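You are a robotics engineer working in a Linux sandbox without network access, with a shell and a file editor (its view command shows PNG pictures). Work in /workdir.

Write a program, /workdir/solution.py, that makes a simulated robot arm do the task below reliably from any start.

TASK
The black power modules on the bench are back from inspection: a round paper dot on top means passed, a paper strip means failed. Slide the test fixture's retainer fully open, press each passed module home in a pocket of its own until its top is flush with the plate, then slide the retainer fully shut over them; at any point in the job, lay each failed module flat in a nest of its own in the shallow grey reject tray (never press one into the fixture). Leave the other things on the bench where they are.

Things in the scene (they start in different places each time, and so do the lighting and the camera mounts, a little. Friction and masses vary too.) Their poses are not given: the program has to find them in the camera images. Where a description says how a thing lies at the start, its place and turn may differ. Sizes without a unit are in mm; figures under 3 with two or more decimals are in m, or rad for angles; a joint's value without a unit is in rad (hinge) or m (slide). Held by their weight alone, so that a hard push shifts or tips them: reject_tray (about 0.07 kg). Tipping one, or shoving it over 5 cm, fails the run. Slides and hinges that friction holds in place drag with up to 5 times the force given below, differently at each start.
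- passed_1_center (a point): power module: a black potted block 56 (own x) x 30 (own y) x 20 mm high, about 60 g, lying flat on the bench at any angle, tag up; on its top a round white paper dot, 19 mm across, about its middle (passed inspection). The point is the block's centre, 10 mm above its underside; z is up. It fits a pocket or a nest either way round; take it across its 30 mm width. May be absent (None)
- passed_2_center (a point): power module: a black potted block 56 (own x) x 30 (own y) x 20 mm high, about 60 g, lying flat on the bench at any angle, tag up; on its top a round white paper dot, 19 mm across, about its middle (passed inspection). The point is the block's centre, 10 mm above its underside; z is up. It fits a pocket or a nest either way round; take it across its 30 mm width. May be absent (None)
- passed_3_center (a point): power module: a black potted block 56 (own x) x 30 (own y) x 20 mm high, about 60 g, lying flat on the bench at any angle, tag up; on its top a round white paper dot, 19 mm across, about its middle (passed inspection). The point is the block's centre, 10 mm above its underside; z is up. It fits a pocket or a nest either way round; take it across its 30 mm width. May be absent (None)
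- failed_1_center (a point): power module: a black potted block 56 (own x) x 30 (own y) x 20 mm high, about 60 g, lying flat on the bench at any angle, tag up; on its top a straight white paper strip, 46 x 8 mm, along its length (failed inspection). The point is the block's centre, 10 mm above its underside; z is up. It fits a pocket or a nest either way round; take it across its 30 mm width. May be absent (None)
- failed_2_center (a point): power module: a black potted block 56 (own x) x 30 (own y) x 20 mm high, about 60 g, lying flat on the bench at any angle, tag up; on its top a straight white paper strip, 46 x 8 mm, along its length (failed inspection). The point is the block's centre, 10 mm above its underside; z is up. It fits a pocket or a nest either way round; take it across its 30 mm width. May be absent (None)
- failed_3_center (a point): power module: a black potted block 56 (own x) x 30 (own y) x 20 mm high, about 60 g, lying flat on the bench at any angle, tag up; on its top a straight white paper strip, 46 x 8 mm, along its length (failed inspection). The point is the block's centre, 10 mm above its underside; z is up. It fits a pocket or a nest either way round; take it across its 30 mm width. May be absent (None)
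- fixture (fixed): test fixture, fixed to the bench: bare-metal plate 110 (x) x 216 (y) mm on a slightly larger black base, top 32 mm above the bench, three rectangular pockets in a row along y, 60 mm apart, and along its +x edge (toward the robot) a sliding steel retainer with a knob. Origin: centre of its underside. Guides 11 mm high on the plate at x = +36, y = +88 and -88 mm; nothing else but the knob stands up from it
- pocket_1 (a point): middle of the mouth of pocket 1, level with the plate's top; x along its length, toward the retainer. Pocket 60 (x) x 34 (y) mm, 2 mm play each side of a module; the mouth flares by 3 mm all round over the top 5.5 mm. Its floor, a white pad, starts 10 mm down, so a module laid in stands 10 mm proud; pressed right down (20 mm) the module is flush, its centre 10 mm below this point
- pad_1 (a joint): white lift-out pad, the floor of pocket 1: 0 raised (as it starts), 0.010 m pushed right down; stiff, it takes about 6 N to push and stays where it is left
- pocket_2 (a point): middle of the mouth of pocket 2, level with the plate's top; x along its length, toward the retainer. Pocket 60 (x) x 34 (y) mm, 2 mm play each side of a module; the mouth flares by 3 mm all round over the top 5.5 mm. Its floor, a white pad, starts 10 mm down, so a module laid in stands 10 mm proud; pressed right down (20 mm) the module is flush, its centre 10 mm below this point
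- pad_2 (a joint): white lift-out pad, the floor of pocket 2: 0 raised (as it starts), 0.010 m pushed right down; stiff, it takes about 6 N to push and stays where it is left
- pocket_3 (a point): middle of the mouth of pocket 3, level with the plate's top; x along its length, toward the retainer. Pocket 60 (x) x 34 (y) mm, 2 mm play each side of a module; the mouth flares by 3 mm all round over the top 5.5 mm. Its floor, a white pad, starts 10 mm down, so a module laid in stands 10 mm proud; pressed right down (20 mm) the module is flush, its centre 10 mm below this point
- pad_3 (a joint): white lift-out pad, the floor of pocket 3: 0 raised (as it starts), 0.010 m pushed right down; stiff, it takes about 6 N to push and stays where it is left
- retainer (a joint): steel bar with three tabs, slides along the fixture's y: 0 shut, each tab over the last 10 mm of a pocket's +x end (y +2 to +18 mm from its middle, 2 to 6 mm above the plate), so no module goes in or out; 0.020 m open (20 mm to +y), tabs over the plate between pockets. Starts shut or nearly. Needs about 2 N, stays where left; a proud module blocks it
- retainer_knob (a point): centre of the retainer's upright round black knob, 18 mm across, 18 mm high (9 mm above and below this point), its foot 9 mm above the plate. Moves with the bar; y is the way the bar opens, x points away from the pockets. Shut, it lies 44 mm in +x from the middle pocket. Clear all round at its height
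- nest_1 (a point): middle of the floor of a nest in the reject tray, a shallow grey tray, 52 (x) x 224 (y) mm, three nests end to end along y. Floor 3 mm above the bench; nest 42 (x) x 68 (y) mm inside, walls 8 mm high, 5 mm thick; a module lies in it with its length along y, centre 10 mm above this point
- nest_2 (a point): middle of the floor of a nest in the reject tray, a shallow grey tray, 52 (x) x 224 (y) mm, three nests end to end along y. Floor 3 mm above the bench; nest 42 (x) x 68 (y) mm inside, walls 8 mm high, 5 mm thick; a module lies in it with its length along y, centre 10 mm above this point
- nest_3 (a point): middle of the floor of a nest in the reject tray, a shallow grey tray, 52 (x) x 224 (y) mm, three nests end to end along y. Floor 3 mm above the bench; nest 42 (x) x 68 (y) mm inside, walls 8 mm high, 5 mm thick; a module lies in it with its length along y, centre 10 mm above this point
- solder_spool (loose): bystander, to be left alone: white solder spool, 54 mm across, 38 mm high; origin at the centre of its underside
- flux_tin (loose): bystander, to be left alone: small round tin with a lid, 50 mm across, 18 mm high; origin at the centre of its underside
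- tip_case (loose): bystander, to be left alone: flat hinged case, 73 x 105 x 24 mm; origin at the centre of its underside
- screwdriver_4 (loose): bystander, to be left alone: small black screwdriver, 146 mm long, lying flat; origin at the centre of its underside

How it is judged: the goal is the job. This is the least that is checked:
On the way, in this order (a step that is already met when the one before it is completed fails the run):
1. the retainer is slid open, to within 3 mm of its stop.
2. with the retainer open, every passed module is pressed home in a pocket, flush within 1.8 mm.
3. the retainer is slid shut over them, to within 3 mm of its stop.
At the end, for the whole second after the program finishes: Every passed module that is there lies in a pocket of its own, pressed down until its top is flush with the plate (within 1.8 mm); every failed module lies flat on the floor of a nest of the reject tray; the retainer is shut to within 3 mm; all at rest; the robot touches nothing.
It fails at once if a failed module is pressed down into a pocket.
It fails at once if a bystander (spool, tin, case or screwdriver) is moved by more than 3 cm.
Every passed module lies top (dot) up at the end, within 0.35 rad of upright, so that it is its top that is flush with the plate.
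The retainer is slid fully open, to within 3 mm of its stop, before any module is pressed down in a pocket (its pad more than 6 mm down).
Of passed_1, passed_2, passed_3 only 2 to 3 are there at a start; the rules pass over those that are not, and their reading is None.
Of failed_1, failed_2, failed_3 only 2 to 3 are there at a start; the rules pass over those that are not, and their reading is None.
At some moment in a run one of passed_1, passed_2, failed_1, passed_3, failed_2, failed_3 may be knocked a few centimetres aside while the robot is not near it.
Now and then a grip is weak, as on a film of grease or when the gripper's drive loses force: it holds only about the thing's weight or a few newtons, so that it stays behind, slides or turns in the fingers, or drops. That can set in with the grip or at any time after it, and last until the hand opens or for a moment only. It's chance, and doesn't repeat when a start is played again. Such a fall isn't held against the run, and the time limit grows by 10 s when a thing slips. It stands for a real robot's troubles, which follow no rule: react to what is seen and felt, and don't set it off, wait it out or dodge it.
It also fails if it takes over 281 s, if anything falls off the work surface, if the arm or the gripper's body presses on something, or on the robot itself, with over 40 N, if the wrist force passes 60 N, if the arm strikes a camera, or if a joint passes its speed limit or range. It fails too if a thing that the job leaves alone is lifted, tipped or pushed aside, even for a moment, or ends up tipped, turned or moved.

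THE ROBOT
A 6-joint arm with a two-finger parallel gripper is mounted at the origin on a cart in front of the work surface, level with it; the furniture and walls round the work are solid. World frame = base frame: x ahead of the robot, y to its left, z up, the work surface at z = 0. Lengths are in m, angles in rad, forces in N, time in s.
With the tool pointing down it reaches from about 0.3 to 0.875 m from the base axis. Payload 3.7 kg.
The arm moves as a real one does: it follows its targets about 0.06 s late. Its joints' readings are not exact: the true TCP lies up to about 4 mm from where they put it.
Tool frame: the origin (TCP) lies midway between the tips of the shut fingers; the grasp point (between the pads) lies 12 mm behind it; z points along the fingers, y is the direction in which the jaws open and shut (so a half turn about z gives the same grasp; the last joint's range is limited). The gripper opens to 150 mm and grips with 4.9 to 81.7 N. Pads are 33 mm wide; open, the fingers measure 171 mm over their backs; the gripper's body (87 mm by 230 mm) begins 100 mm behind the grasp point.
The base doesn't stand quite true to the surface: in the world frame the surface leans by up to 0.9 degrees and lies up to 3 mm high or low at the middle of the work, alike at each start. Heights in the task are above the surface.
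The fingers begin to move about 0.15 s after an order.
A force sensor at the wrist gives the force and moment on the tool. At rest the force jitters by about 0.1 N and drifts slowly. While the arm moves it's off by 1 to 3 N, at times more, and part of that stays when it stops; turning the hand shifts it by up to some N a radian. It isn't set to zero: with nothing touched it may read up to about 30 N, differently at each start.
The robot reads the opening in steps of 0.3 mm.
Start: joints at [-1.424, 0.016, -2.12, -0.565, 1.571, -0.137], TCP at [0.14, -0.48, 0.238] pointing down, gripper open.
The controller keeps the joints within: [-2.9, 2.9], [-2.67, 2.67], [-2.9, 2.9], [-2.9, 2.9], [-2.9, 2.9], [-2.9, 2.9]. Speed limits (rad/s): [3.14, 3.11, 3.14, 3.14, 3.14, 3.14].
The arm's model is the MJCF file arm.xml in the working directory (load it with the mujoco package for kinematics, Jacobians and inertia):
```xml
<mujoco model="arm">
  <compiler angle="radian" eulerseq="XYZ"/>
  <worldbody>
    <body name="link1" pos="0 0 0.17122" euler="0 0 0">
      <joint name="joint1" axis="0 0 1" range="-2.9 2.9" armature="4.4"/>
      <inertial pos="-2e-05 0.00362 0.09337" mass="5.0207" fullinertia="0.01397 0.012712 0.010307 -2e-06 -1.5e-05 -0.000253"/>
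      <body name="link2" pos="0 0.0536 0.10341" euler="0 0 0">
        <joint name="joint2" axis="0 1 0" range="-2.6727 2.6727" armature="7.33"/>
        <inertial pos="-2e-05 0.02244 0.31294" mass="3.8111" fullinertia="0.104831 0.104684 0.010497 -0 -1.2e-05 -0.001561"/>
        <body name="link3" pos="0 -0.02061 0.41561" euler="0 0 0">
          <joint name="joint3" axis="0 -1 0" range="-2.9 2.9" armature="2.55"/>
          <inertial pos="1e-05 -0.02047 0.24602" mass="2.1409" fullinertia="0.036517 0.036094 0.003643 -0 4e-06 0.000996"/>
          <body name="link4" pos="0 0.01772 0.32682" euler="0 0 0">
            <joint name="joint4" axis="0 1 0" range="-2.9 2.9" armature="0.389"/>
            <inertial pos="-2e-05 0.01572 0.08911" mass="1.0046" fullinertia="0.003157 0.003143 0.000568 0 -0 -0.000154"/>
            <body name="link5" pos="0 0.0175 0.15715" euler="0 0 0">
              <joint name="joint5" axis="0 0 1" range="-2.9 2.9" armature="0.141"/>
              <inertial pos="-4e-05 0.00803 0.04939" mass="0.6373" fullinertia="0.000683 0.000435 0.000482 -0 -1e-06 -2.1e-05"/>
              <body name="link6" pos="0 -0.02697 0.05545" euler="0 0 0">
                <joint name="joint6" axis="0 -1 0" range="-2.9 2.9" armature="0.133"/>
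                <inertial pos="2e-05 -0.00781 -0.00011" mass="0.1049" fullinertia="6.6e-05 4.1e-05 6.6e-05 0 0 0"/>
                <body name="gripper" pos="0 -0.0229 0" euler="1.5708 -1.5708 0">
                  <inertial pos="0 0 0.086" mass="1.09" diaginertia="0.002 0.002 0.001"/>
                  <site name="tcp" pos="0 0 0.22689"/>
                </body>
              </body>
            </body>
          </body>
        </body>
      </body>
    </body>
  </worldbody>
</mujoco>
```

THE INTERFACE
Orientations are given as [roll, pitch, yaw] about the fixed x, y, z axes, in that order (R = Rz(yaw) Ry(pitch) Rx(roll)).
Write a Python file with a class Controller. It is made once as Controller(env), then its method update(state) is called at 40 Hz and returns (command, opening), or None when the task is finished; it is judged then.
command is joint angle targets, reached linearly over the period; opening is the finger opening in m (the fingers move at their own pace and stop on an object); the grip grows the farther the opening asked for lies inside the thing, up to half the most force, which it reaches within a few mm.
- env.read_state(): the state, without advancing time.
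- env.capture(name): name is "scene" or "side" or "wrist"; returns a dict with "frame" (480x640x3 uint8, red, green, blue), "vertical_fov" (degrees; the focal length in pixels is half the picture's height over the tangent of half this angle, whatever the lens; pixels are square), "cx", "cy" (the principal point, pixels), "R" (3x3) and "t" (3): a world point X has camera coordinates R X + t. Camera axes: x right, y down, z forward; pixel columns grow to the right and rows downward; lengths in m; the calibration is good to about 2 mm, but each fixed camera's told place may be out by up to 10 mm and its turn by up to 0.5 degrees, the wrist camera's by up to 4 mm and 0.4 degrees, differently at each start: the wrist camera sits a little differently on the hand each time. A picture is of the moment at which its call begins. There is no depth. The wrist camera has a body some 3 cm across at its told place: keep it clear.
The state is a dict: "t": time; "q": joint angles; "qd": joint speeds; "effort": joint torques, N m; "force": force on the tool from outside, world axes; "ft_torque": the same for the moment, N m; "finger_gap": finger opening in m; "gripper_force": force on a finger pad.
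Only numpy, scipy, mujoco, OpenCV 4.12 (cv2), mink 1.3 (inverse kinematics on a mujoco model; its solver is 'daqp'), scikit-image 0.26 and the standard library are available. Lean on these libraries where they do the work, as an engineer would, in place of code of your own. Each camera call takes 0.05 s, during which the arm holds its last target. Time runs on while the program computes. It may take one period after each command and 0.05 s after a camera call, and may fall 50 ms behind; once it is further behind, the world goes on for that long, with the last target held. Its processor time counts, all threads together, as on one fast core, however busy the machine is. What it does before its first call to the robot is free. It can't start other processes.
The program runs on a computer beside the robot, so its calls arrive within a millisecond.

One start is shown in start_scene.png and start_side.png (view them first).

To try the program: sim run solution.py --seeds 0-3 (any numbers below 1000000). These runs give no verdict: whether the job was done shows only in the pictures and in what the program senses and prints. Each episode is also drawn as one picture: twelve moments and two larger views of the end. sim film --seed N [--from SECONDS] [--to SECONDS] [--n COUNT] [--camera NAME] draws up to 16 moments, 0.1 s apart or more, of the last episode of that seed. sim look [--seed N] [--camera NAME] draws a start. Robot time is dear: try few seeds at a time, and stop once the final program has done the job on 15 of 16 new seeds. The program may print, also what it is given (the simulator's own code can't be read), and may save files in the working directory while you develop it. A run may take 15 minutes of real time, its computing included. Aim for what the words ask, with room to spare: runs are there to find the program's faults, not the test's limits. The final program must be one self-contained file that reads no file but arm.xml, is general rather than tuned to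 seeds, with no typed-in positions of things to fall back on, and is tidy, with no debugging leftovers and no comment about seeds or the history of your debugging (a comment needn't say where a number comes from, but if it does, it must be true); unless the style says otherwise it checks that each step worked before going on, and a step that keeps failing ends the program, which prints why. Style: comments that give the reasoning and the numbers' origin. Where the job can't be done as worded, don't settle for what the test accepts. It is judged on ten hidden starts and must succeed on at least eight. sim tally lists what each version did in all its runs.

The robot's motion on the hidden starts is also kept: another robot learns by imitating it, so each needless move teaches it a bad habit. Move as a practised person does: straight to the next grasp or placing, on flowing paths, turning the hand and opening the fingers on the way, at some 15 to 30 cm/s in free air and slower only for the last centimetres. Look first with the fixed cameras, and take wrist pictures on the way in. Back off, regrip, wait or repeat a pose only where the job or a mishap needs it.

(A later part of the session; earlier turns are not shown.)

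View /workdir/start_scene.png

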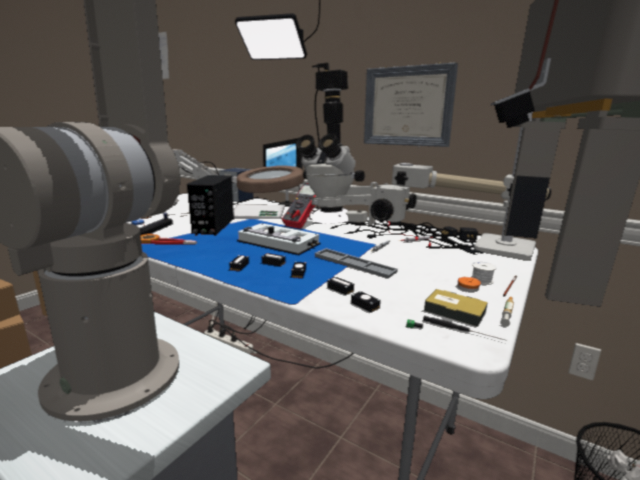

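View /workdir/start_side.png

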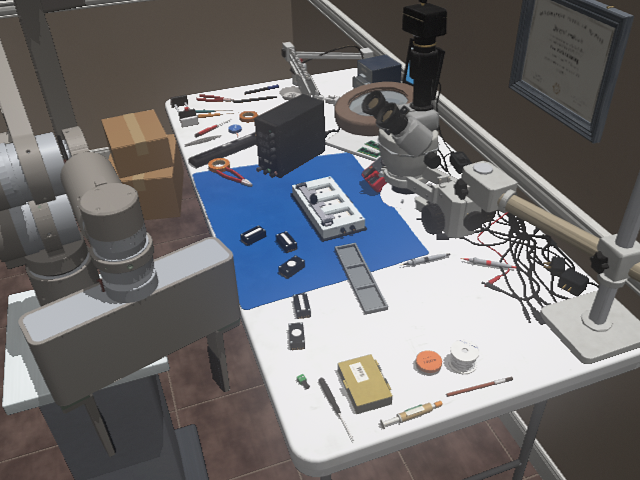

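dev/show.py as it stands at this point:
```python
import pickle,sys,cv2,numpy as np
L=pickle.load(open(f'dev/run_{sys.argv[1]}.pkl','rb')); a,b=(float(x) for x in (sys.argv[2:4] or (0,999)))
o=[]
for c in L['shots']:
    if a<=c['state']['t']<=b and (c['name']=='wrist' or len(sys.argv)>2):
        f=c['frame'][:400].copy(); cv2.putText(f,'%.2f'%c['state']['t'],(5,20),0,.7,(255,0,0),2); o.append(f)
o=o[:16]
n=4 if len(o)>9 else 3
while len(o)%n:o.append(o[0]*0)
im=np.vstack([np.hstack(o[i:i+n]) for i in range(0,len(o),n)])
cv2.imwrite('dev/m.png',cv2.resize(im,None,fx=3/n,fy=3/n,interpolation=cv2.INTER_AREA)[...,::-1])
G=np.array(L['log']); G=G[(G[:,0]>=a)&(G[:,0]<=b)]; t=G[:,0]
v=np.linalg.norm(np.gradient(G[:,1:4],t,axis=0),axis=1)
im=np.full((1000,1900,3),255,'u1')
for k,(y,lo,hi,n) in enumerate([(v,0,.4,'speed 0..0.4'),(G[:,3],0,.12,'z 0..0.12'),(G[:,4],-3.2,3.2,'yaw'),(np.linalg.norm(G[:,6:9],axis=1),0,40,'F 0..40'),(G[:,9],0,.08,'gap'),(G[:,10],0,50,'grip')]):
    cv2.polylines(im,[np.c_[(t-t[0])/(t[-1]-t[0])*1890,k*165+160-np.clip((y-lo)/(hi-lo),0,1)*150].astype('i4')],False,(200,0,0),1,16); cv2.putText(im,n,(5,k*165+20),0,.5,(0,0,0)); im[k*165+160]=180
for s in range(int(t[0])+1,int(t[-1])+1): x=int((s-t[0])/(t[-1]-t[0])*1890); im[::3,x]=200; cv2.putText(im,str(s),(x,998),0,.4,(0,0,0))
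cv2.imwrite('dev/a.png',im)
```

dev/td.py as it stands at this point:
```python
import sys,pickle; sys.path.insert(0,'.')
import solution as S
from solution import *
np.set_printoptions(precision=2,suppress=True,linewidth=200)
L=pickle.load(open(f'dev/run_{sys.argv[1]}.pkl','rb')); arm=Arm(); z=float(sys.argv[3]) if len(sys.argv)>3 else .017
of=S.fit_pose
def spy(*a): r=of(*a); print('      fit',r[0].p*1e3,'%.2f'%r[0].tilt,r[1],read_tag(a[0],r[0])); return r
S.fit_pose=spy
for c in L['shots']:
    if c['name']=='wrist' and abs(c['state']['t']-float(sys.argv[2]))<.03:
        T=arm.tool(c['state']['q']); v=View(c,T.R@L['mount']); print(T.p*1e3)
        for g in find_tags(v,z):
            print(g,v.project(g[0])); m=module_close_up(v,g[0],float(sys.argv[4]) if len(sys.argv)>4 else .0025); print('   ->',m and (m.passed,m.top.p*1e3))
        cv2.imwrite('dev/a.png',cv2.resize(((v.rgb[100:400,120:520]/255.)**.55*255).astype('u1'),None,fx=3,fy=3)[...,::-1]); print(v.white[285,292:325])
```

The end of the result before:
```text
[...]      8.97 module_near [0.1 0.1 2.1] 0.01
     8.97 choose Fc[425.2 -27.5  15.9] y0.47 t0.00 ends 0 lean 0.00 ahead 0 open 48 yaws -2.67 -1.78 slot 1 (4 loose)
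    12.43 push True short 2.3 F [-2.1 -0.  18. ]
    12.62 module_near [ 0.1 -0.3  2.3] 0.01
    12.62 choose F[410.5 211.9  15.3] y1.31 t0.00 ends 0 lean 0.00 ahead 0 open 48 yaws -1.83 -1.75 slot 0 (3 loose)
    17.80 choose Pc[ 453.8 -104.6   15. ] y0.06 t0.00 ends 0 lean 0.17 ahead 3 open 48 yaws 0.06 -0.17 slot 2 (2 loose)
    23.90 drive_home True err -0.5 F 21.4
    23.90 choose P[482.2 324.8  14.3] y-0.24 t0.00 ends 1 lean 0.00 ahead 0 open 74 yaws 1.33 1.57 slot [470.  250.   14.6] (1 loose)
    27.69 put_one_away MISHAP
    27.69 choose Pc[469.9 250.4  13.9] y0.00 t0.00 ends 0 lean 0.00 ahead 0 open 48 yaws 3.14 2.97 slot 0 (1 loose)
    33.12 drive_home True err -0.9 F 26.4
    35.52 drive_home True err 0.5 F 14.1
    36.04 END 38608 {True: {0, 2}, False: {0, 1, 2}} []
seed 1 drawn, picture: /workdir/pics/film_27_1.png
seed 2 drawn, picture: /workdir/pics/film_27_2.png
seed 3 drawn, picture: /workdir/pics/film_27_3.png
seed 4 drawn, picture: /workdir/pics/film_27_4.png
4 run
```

```bash
cd /workdir; python dev/show.py 60934 5 10; for t in $(python -c "
import pickle
print(*['%.2f'%c['state']['t'] for c in pickle.load(open('dev/run_60934.pkl','rb'))['shots'] if c['name']=='wrist'][2:5])"); do echo $t; python dev/td.py 60934 $t; done
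```

View /workdir/dev/m.png

```text
6.45
[ 410.22 -160.06   57.96]
(array([ 0.5 , -0.23,  0.02]), np.False_, np.float64(1.5993465128970514)) [433.19 197.86]
   -> None
(array([0.44, 0.03, 0.02]), np.False_, np.float64(1.8489855985341002)) [ 86.06 179.35]
      fit [435.24  24.76  16.94] 0.00 [0.05 0.05 0.02 0.02] False
   -> (False, array([435.24,  24.76,  16.94]))
(array([0.47, 0.1 , 0.02]), np.True_, np.float64(-2.798644508316971)) [  6.11 103.71]
   -> None
(array([ 0.4 , -0.16,  0.02]), np.False_, np.float64(-2.8472919517989372)) [304.72 288.04]
      fit [ 402.72 -158.41   15.8 ] 0.00 [0.06 0.03 0.08 0.12] None
      fit [ 402.73 -158.38   15.22] 0.03 [0.05 0.05 0.03 0.02] None
   -> None
[ 60  58  60  61  63  60  47  82 218 222 217 220 218 213 214 215 217 235  85  51  61  65  56  63  61  63  62  68  65  66  66  45   0]
6.65
[ 409.72 -160.27   48.96]
(array([ 0.5 , -0.23,  0.02]), np.False_, np.float64(1.599981849719559)) [437.56 196.58]
   -> None
(array([0.44, 0.02, 0.02]), np.False_, np.float64(1.849790608879581)) [ 79.46 173.99]
      fit [435.31  24.96  16.68] 0.00 [0.03 0.05 0.03 0.06] False
   -> (False, array([435.31,  24.96,  16.68]))
(array([ 0.4 , -0.16,  0.02]), np.False_, np.float64(-2.8516439172065935)) [303.82 288.44]
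      fit [ 402.74 -158.42   15.81] 0.00 [0.15 0.09 0.15 0.15] None
      fit [ 402.7  -158.44   15.92] 0.02 [0.13 0.07 0.17 0.12] None
   -> None
[ 60  59  64  56  58  47 128 217 214 212 213 217 213 215 209 214 229 127  11  46  62  62  55  58  62  59  56  58  62  61  74  31   0]
7.70
[ 386.33 -167.65  102.56]
(array([0.44, 0.02, 0.02]), np.False_, np.float64(1.8477410143594384)) [ 96.89 121.67]
      fit [435.15  24.31  16.23] 0.00 [0.11 0.1  0.08 0.17] False
   -> (False, array([435.15,  24.31,  16.23]))
(array([ 0.4 , -0.16,  0.02]), np.False_, np.float64(-2.8468972415735787)) [306.04 228.08]
      fit [ 402.52 -158.77   15.14] 0.00 [0.02 0.1  0.27 0.18] False
   -> (False, array([ 402.52, -158.77,   15.14]))
(array([ 0.51, -0.2 ,  0.02]), np.True_, np.float64(-2.6893482802635194)) [403.61 112.15]
      fit [ 514.05 -205.08   20.11] 0.03 [1.5  2.58 3.11] None
   -> None
[ 97  97  98  95  94  93  89  66 248 241 233 230 231 237 255 126  90  94  94  96  98  95  95  90  97  97  94  96  99  96  93  95  95]
```

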